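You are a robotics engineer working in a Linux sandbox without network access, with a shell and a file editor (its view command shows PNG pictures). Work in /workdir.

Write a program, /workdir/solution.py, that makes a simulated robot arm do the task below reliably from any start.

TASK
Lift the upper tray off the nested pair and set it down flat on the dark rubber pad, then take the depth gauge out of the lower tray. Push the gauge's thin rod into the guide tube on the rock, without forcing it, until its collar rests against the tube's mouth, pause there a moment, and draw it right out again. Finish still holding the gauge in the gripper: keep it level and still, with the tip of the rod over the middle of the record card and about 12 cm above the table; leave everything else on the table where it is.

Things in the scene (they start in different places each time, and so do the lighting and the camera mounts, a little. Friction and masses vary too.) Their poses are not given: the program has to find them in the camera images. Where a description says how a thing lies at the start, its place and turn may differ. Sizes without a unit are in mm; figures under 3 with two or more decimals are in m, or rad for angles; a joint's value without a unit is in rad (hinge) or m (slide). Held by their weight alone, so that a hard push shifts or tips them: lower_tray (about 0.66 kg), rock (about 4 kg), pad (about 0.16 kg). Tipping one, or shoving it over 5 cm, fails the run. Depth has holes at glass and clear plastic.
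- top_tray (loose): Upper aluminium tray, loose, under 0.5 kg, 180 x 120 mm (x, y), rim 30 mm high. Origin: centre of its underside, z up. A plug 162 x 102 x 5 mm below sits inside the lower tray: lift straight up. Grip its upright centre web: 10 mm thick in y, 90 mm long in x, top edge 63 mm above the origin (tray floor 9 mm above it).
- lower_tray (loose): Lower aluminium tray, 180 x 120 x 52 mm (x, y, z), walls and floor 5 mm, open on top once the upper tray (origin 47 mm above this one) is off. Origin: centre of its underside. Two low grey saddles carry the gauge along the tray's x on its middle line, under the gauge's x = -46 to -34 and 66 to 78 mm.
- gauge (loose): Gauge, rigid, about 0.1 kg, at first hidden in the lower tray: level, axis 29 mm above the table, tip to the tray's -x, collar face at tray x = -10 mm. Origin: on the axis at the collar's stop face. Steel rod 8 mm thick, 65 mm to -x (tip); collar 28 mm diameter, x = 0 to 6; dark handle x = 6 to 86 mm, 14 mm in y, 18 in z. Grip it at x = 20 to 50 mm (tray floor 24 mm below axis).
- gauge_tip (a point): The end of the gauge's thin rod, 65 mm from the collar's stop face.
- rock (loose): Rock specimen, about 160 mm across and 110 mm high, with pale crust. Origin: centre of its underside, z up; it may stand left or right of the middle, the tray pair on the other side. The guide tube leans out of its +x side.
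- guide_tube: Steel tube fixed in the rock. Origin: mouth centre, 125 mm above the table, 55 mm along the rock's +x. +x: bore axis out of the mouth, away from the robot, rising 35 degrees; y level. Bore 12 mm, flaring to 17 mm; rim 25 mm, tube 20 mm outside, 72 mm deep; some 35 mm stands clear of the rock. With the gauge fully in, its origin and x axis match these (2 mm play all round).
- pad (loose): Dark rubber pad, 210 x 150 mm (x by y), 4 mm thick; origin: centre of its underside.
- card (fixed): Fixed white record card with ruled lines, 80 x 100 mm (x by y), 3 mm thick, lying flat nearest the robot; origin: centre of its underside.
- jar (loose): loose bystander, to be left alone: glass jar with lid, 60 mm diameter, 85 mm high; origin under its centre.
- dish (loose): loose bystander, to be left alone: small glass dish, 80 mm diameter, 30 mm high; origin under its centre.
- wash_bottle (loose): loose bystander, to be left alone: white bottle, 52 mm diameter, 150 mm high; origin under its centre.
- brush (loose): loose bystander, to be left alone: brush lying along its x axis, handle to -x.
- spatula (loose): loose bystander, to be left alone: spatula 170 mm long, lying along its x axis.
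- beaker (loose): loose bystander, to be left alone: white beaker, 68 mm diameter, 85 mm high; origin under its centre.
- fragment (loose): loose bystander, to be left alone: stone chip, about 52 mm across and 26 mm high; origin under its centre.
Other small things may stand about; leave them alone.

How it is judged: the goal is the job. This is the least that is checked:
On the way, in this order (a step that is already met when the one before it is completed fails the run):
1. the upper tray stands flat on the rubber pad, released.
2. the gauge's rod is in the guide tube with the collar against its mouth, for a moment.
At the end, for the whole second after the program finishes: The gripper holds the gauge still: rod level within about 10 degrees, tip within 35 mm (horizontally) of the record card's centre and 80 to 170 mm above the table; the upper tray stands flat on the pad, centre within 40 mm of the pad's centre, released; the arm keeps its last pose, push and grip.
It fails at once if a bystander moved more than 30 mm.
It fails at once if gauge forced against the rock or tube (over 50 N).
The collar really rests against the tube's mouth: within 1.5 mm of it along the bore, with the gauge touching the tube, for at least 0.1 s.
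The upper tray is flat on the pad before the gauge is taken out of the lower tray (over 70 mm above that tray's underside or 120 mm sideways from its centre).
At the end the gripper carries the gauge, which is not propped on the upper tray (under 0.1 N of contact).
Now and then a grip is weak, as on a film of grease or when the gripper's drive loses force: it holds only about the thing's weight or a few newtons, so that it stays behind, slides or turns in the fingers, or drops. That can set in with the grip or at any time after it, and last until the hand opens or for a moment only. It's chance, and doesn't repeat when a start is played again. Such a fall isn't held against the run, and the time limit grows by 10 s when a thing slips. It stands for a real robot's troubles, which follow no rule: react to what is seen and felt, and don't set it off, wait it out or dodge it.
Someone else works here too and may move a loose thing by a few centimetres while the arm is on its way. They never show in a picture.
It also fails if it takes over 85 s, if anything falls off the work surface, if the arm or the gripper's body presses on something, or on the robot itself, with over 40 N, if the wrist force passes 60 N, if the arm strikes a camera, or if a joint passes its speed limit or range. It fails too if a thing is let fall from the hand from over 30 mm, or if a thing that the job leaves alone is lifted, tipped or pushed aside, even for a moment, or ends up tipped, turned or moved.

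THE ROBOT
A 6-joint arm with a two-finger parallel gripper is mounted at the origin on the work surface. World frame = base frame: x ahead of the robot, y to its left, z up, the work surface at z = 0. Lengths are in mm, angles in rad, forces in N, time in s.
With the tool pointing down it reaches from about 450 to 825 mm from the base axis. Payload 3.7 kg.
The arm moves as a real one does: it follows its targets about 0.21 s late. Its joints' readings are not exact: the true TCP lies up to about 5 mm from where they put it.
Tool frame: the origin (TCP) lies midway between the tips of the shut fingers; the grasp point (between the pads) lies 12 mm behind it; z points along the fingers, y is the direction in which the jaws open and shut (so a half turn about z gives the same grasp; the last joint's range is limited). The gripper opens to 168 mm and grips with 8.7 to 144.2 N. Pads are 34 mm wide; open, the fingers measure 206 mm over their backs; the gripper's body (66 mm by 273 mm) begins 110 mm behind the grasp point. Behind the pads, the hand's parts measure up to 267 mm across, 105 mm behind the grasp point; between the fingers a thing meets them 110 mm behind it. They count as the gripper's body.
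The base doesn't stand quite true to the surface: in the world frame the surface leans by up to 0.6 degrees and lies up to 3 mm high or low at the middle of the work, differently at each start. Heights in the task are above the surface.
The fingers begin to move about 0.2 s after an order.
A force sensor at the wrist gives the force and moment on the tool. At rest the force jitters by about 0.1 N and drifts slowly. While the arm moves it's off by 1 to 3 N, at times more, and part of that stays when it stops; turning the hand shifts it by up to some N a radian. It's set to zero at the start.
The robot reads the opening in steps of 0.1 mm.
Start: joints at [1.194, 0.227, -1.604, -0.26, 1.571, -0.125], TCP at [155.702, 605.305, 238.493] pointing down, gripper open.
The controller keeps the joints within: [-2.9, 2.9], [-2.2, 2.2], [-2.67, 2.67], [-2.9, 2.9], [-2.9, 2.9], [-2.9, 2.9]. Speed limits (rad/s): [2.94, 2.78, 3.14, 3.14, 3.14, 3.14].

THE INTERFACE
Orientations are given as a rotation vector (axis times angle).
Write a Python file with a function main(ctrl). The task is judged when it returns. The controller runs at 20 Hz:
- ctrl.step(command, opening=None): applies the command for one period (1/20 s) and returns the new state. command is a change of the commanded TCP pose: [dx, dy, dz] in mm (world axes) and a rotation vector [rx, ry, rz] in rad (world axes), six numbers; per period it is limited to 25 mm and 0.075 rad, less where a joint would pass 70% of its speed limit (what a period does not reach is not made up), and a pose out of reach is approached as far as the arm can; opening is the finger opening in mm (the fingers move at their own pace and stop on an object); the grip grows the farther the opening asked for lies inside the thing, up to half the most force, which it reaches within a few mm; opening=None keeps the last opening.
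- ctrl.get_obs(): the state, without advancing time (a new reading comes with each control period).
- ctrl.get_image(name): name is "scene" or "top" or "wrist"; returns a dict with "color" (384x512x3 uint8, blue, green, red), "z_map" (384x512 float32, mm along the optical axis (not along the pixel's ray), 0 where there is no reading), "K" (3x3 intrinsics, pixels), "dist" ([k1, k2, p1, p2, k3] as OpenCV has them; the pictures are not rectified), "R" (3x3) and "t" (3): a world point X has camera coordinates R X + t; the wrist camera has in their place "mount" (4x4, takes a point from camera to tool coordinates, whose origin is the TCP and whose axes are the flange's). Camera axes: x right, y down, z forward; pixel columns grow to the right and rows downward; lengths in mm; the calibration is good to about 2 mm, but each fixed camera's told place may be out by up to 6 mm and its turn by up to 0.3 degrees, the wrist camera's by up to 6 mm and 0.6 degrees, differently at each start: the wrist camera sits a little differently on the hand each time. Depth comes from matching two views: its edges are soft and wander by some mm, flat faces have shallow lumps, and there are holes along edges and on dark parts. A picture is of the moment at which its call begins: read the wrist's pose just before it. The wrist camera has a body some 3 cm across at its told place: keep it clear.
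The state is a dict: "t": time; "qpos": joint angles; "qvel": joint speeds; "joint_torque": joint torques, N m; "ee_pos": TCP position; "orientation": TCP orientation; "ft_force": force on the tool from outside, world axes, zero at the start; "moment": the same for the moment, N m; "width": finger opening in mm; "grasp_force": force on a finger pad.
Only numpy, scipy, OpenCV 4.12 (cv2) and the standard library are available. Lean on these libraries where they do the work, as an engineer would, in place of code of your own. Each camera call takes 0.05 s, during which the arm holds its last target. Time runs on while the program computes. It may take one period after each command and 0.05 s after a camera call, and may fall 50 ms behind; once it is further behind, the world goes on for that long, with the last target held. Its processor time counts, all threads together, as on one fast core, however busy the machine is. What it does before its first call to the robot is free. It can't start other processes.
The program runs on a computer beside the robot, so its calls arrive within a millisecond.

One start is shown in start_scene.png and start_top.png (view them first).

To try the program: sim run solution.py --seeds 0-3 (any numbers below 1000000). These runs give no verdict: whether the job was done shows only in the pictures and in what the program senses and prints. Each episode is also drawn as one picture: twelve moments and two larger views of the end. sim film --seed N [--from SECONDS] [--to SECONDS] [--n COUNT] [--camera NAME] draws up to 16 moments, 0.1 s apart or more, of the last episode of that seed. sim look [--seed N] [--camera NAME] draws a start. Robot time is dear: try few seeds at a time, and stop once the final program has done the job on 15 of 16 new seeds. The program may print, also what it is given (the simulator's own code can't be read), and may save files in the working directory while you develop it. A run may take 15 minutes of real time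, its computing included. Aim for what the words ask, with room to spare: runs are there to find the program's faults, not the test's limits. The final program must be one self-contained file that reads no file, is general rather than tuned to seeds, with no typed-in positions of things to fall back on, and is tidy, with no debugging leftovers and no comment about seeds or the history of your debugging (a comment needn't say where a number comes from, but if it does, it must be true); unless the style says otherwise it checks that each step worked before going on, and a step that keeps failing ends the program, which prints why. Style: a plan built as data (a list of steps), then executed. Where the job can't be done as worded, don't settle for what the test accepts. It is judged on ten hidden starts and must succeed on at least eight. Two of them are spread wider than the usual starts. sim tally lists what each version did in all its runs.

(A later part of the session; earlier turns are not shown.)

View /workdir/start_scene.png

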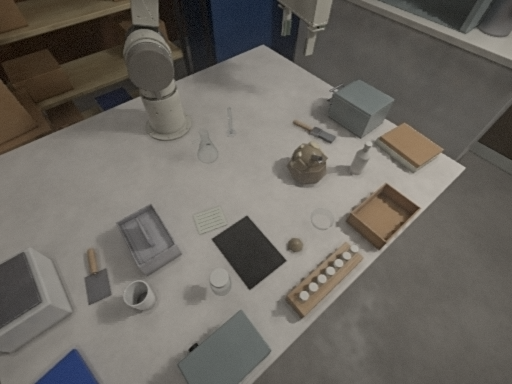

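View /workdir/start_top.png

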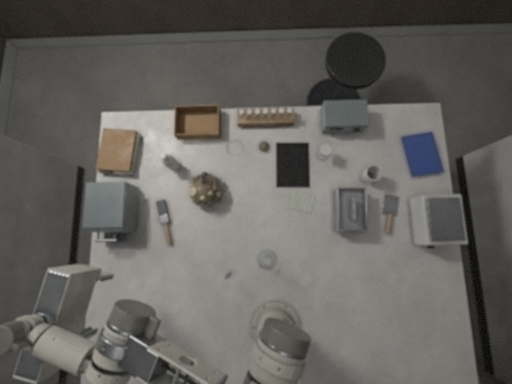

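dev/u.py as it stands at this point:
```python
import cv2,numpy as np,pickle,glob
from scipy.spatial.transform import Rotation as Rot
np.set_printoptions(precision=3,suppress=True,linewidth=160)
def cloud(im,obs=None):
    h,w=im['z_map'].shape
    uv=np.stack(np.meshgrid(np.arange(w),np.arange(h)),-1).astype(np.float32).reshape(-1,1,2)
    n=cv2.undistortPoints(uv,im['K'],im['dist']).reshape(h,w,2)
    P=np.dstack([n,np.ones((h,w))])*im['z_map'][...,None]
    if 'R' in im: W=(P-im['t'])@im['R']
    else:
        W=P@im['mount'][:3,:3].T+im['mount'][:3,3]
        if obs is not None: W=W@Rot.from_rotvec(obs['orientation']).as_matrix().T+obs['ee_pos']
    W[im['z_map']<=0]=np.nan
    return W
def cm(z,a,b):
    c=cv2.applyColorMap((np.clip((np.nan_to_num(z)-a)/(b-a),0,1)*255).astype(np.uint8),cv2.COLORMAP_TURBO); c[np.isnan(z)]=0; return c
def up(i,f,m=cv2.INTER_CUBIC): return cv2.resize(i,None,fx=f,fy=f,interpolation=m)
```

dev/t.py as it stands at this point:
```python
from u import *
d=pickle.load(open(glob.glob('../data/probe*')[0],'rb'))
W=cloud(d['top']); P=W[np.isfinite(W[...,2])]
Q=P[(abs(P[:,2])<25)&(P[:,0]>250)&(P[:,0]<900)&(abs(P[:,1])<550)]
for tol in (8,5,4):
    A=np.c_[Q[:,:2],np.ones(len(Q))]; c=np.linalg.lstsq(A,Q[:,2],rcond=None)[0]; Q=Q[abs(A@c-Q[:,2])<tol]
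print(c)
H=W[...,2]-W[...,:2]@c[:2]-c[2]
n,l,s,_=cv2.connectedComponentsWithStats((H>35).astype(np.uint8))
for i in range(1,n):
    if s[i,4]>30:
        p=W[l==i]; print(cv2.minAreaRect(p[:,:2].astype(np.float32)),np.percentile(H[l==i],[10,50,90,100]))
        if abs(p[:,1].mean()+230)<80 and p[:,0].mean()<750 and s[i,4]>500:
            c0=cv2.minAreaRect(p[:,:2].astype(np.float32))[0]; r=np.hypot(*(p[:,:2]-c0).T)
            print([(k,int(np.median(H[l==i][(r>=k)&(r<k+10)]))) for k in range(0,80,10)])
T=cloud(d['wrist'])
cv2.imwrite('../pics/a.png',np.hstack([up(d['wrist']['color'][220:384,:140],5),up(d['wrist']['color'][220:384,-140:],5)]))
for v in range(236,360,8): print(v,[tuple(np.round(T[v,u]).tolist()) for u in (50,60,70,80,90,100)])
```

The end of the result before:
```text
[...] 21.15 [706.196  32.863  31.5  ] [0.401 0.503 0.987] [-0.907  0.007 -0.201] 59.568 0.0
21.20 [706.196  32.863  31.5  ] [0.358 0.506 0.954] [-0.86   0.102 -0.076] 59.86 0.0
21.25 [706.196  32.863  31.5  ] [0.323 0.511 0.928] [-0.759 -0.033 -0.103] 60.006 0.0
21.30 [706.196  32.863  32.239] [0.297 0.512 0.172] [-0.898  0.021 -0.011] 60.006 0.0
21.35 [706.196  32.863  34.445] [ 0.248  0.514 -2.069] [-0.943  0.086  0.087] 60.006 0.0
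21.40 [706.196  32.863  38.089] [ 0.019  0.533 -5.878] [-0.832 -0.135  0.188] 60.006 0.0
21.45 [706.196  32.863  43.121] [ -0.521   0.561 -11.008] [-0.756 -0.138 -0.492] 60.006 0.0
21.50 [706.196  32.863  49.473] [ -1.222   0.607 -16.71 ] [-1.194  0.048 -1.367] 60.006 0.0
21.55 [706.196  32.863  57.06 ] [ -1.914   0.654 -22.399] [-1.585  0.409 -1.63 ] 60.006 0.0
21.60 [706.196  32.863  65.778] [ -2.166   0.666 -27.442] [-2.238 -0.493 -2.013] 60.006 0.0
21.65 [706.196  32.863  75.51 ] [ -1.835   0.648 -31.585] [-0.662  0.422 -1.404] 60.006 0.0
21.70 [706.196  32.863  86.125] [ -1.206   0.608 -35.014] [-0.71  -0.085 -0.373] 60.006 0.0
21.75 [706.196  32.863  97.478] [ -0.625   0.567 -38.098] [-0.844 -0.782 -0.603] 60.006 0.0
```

```bash
cd /workdir/dev; cat > t.py <<'E'
from u import *
log,pics=pickle.load(open('../data/sv_38887.pkl','rb')); D={t:(im,o) for t,im,o in pics}
d=pickle.load(open(glob.glob('../data/probe*')[0],'rb'))
def plot(P,C,a,b,lim,s=5):
    im=np.full((int((lim[3]-lim[2])*s),int((lim[1]-lim[0])*s),3),255,np.uint8)
    for k in range(-300,300,10):
        col=(0,0,255) if k==0 else (220,220,220)
        cv2.line(im,(int((k-lim[0])*s),0),(int((k-lim[0])*s),9999),col);cv2.line(im,(0,int((k-lim[2])*s)),(9999,int((k-lim[2])*s)),col)
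    u=((P[:,a]-lim[0])*s).astype(int);v=((P[:,b]-lim[2])*s).astype(int);m=(u>=0)&(v>=0)&(u<im.shape[1])&(v<im.shape[0]);im[v[m],u[m]]=C[m]//2
    return im
r=[]
for im,ym in ((d['wrist'],120),(D['start'][0],120),(D['gauge_up'][0],5)):
    T=cloud(im);m=np.isfinite(T[...,2])&(T[...,2]<30)&(abs(T[...,1]+(2 if ym==5 else 0))<ym)
    m2=np.isfinite(T[...,2])&(T[...,2]<30)&(T[...,2]>-75)
    r.append(np.hstack([plot(T[m],im['color'][m],0,2,(-70,90,-100,20),4),plot(T[m],im['color'][m],1,2,(50,120,-100,20),4),plot(T[m2],im['color'][m2],1,0,(-110,110,-60,60),4)]))
cv2.imwrite('../pics/a.png',np.vstack(r))
im,o=D['rock1'];W=cloud(im,o)
cv2.imwrite('../pics/b.png',np.hstack([up(im['color'][130:230,280:380],7),up(cm(W[130:230,280:380,2],90,150),7,0)]))
E
python3 t.py; cd ..; for s in $(seq 7 26); do sim look --seed $s --camera top; done | tail -1;  python3 -c "
import cv2,numpy as np
I=[cv2.imread('pics/look_%d.png'%i)[90:300,70:470] for i in range(8,28)]
cv2.imwrite('pics/c.png',np.vstack([np.hstack(I[i:i+4]) for i in range(0,20,4)]))
"
```

View /workdir/pics/a.png

View /workdir/pics/b.png

View /workdir/pics/c.png

```text
picture: /workdir/pics/look_27.png
```

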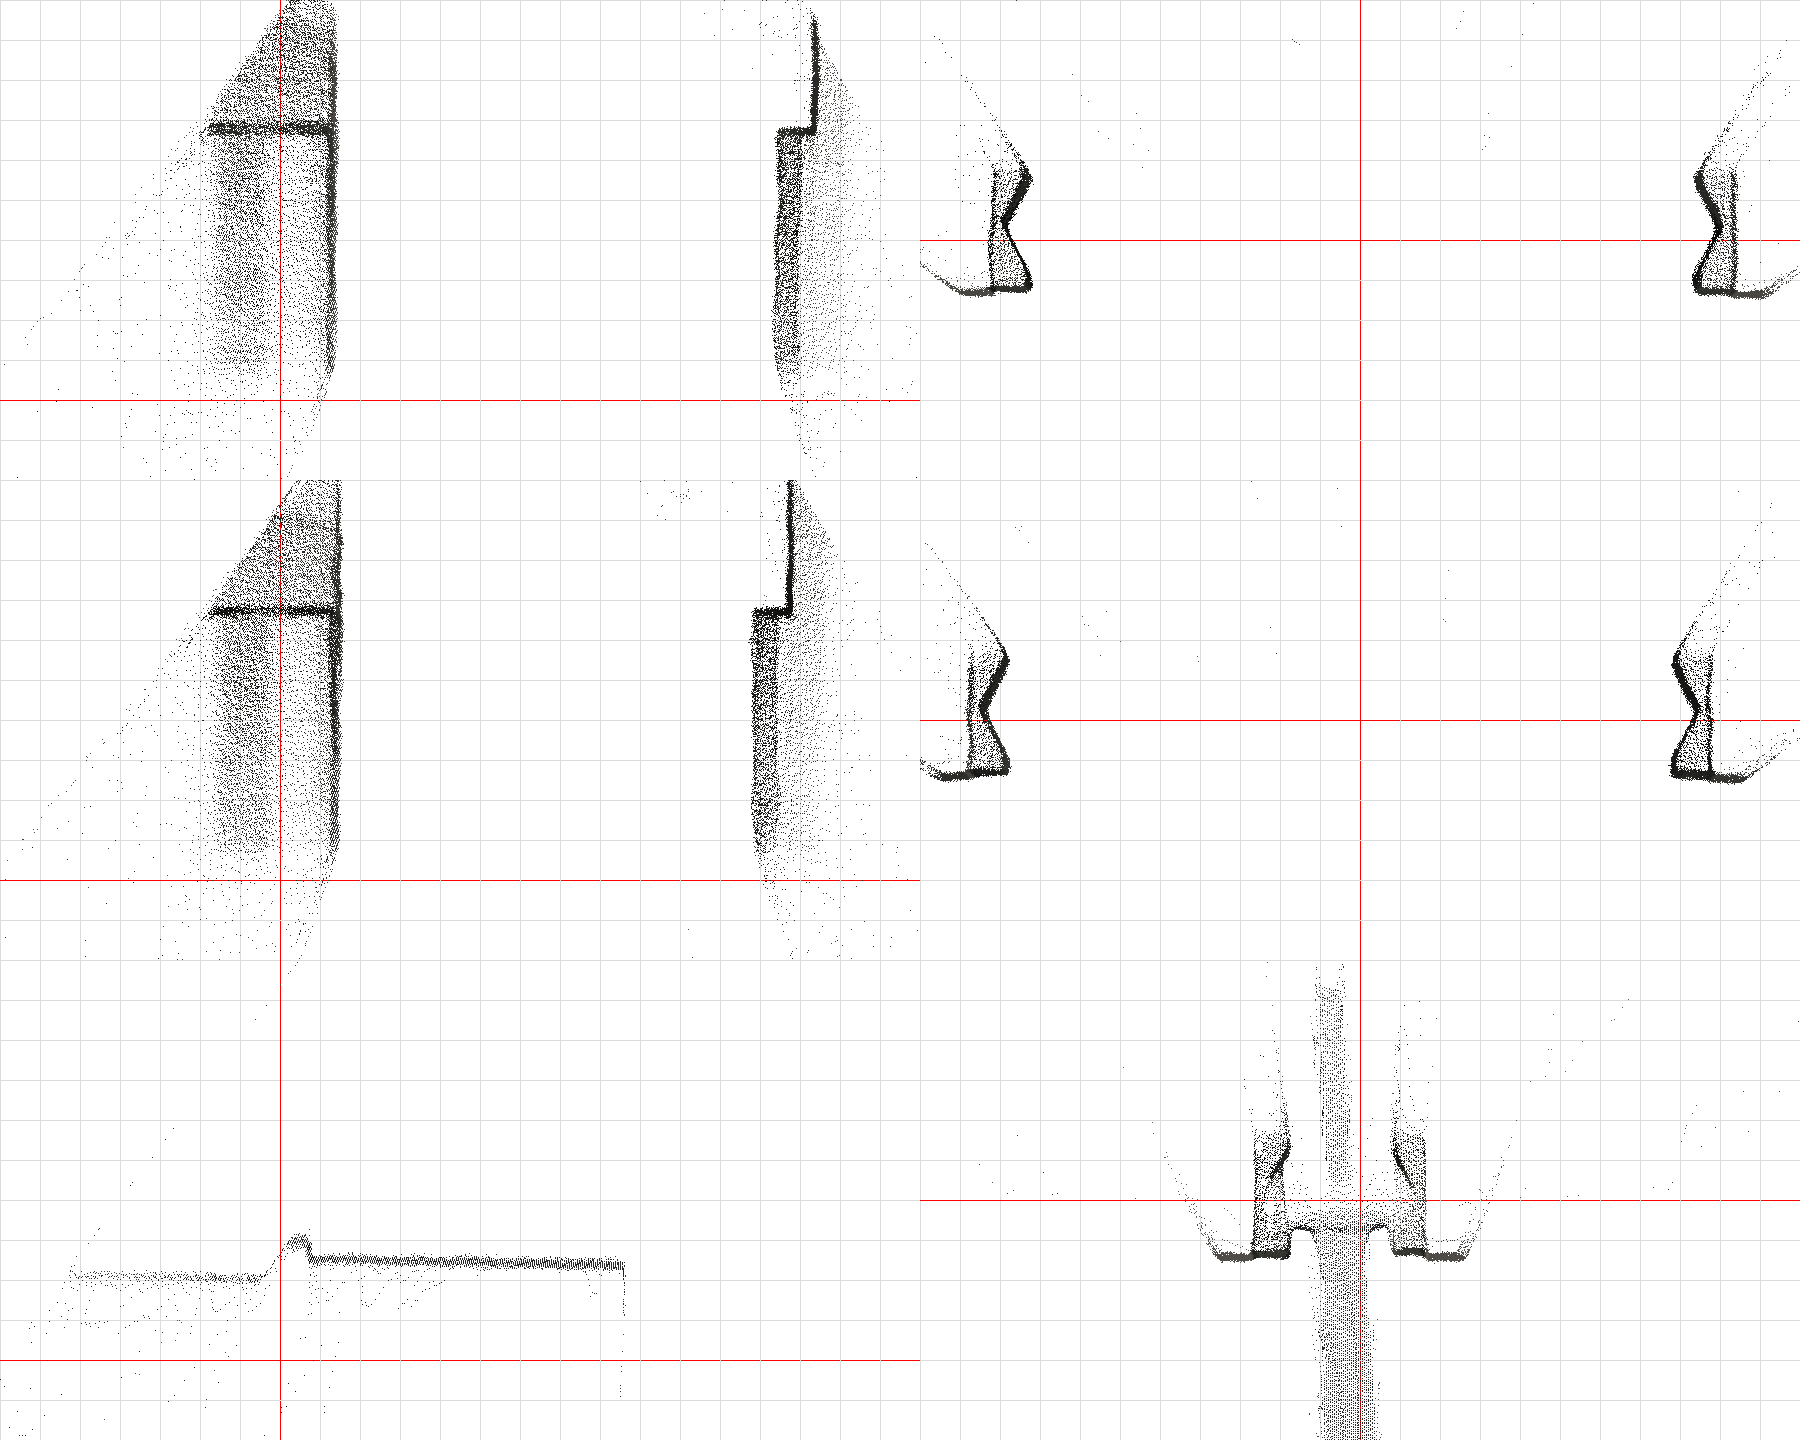

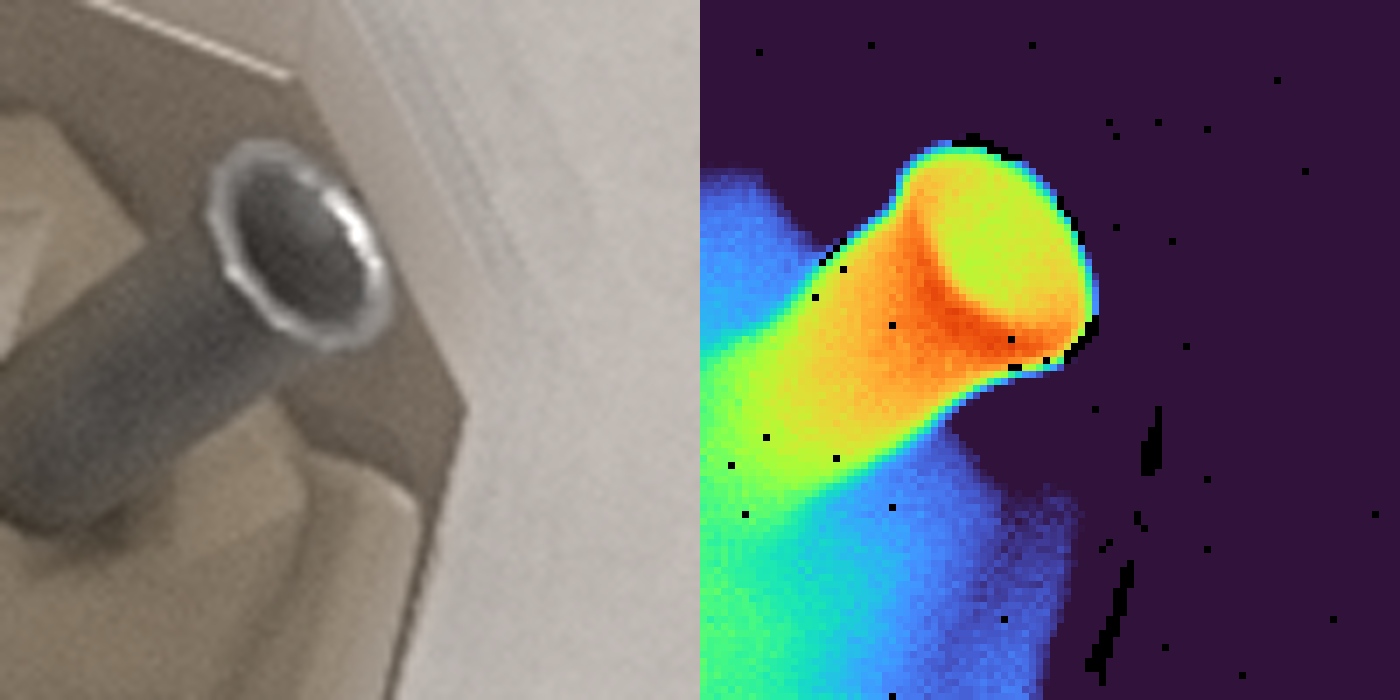

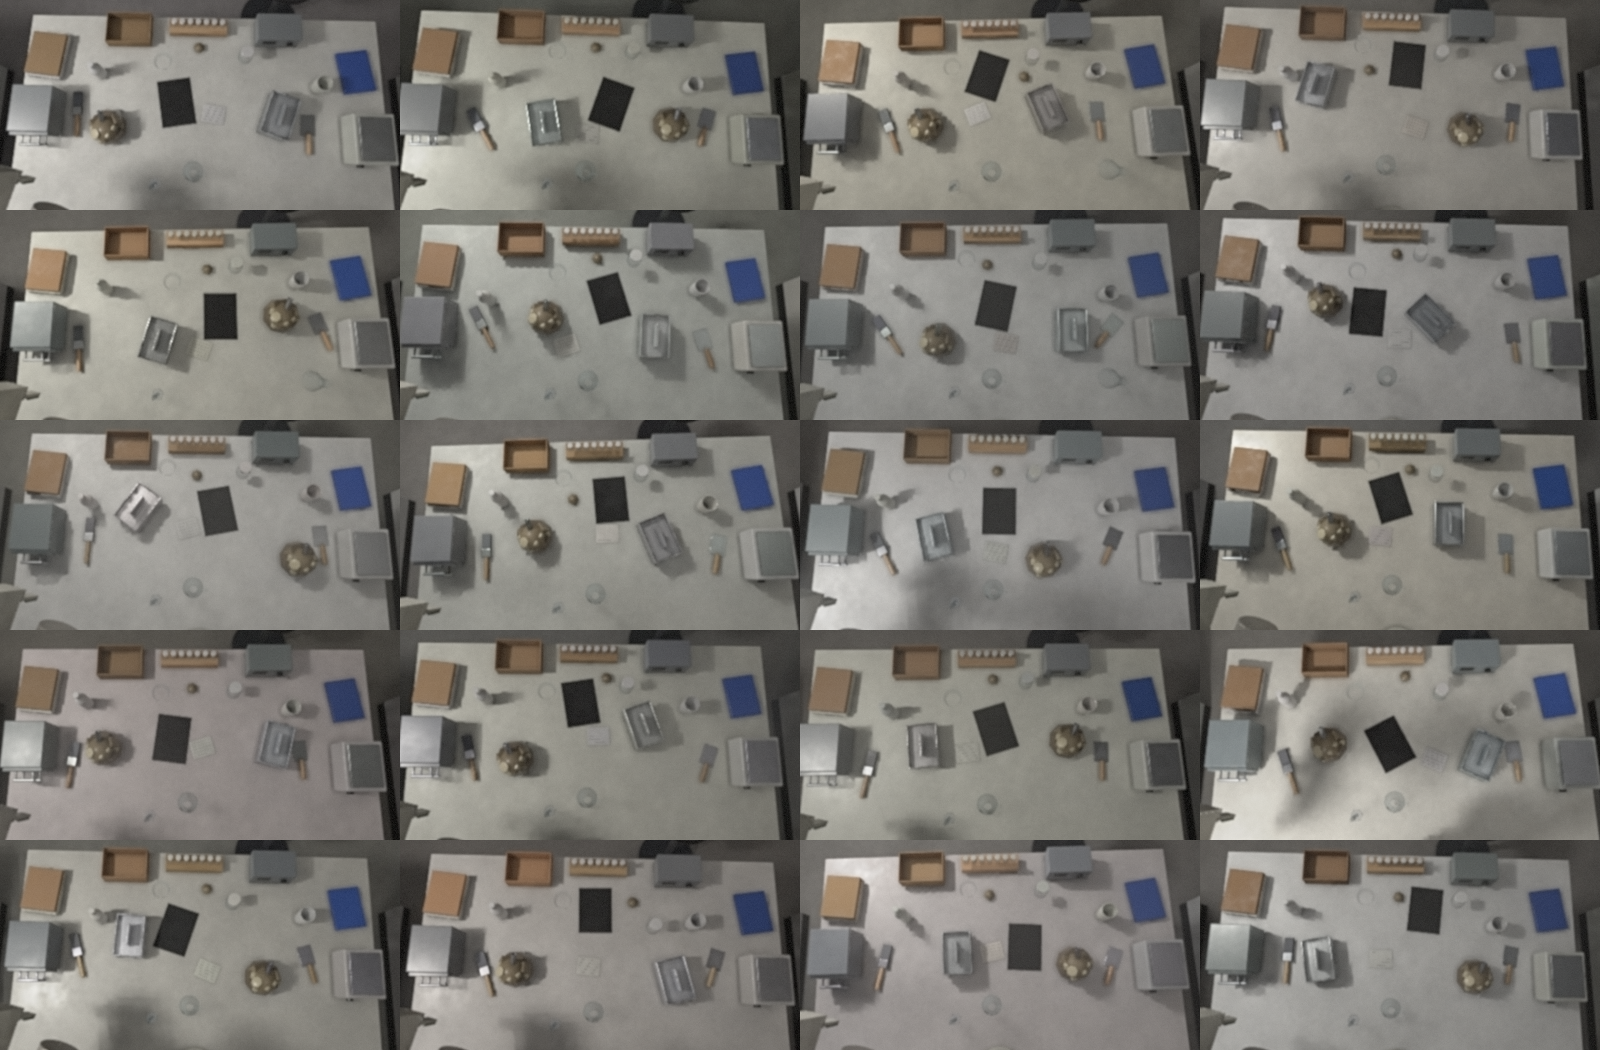

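```bash
cd /workdir/dev; cat > t.py <<'E'
from u import *
from scipy.optimize import least_squares
log,pics=pickle.load(open('../data/sv_38887.pkl','rb')); D={t:(im,o) for t,im,o in pics}
prof=np.array([(-32,10),(-7,10),(0,12.5),(0,8.5),(-7,6),(-32,6)],float)
def loc(x,P): 
    L=(P-x[:3])@Rot.from_euler('ZY',[x[3],-np.radians(35)]).as_matrix(); return np.c_[L[:,0],np.hypot(L[:,1],L[:,2])],L
def res(x,P):
    q=loc(x,P)[0][:,None]-prof[:-1]; e=np.diff(prof,axis=0)
    return np.linalg.norm(q-np.clip((q*e).sum(-1)/(e*e).sum(-1),0,1)[...,None]*e,axis=-1).min(1)
out=[]
for t in ('rock0','rock1','rock2'):
  row=[]
  for filt in (100,6):
    im,o=D[t]; im=dict(im); im['mount']=im['mount'].copy(); im['mount'][:3,3]+=[2.5,4.7,5.5];W=cloud(im,o);z=im['z_map']
    ok=cv2.morphologyEx(z,cv2.MORPH_GRADIENT,np.ones((3,3)))<filt
    P=W[ok&(np.linalg.norm(W-[570,395,125],axis=2)<45)]
    top=P[np.argsort(P[:,2])[-30:]].mean(0);x=np.r_[top+[7,0,-10],0.1]
    for g in (5,3,2):
        Q=P[res(x,P)<g]; x=least_squares(res,x,args=(Q,),loss='cauchy',f_scale=.7,x_scale=[1,1,1,.03]).x
    print(t,filt,x,len(Q),res(x,Q).mean())
    I=np.full((400,900,3),255,np.uint8);f=lambda q:np.int32((q+[45,0])*17)
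    cv2.polylines(I,[f(prof)],False,(0,0,255))
    for q in f(loc(x,P)[0]): cv2.circle(I,tuple(q),1,0)
    row.append(I)
  out.append(np.hstack(row))
cv2.imwrite('../pics/a.png',np.vstack(out))
E
python3 t.py
```

View /workdir/pics/a.png

```text
rock0 100 [575.064 374.16  125.286  -0.109] 902 0.6085120747300323
rock0 6 [573.53  376.295 126.325  -0.207] 699 0.8342106630216074
rock1 100 [575.526 375.001 125.271  -0.063] 1365 0.601723344978584
rock1 6 [573.209 376.183 128.867  -0.079] 1057 0.690301411607303
rock2 100 [570.996 391.432 132.033  -0.092] 424 0.7738169814125676
rock2 6 [575.533 375.037 126.01   -0.018] 663 0.6126481658683561
```

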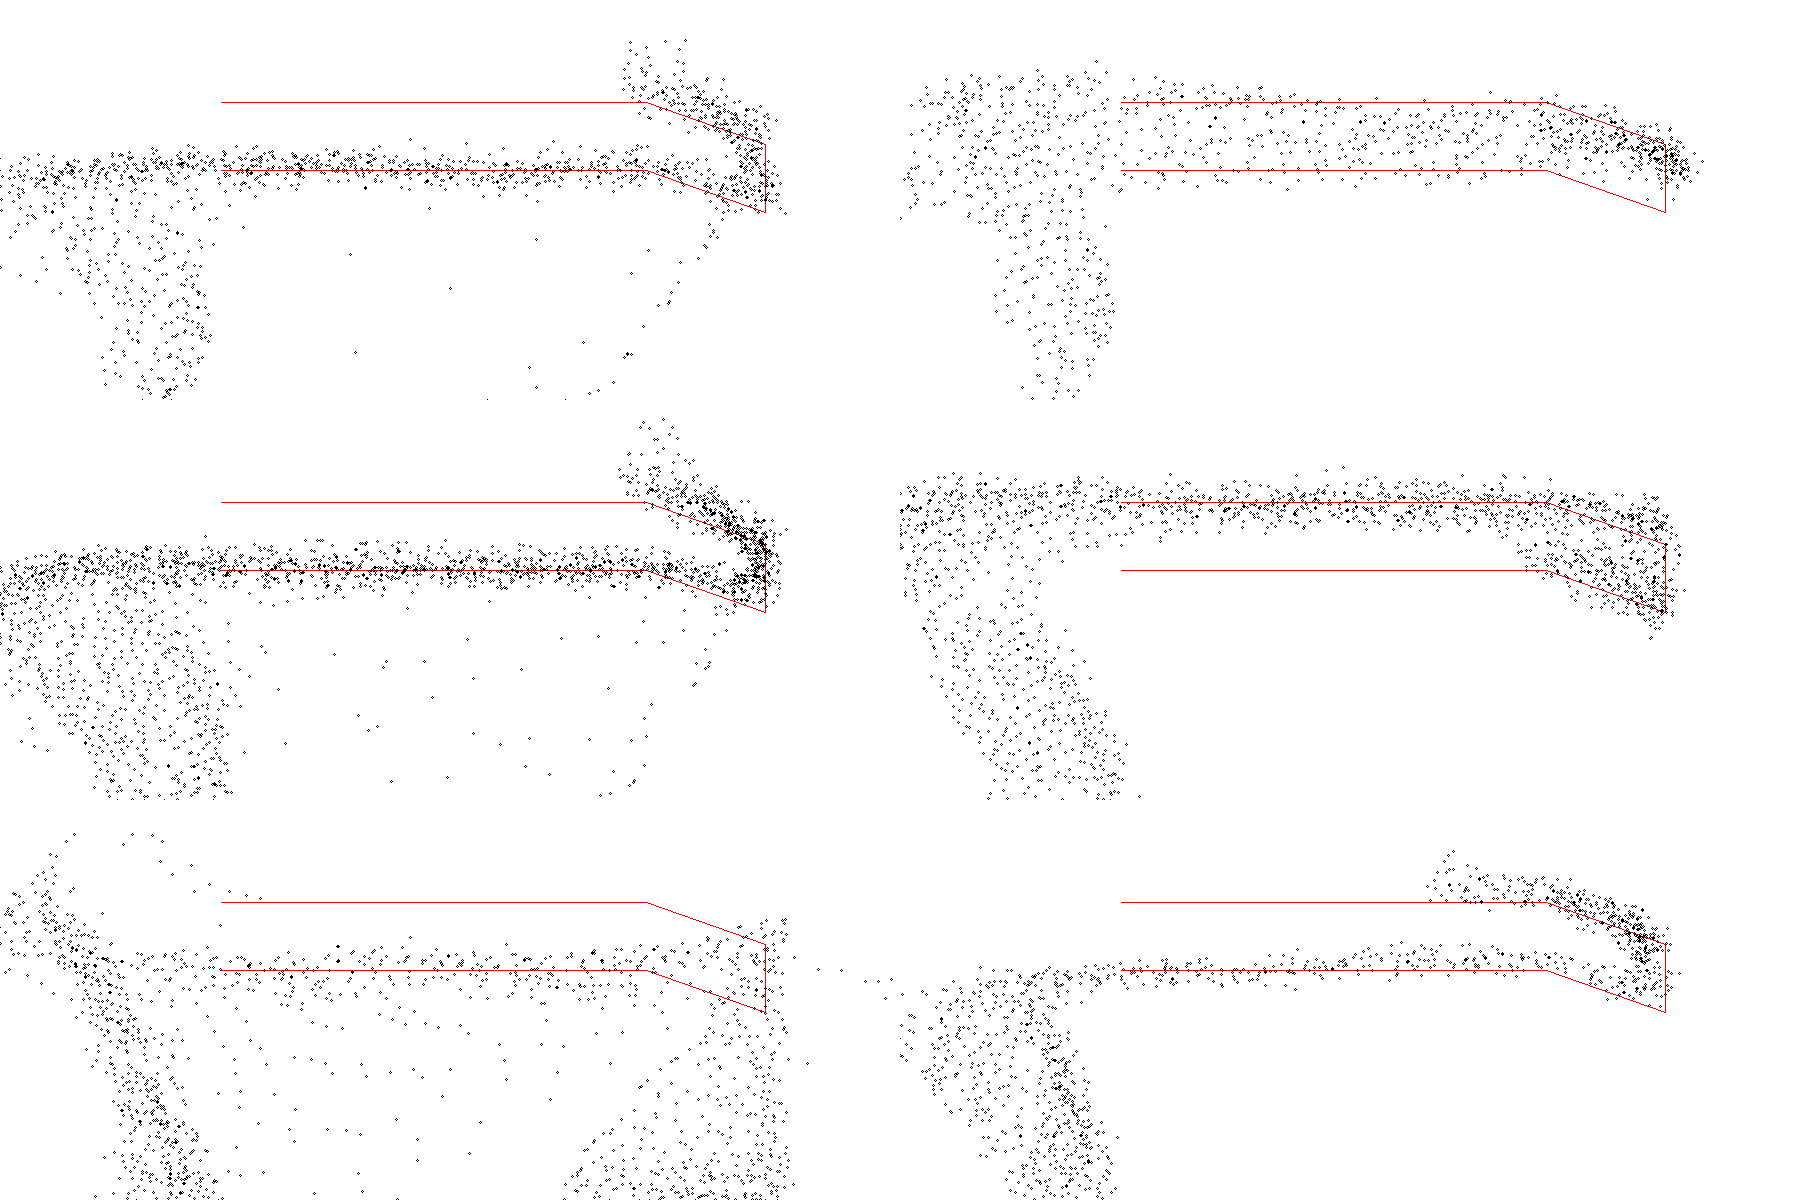

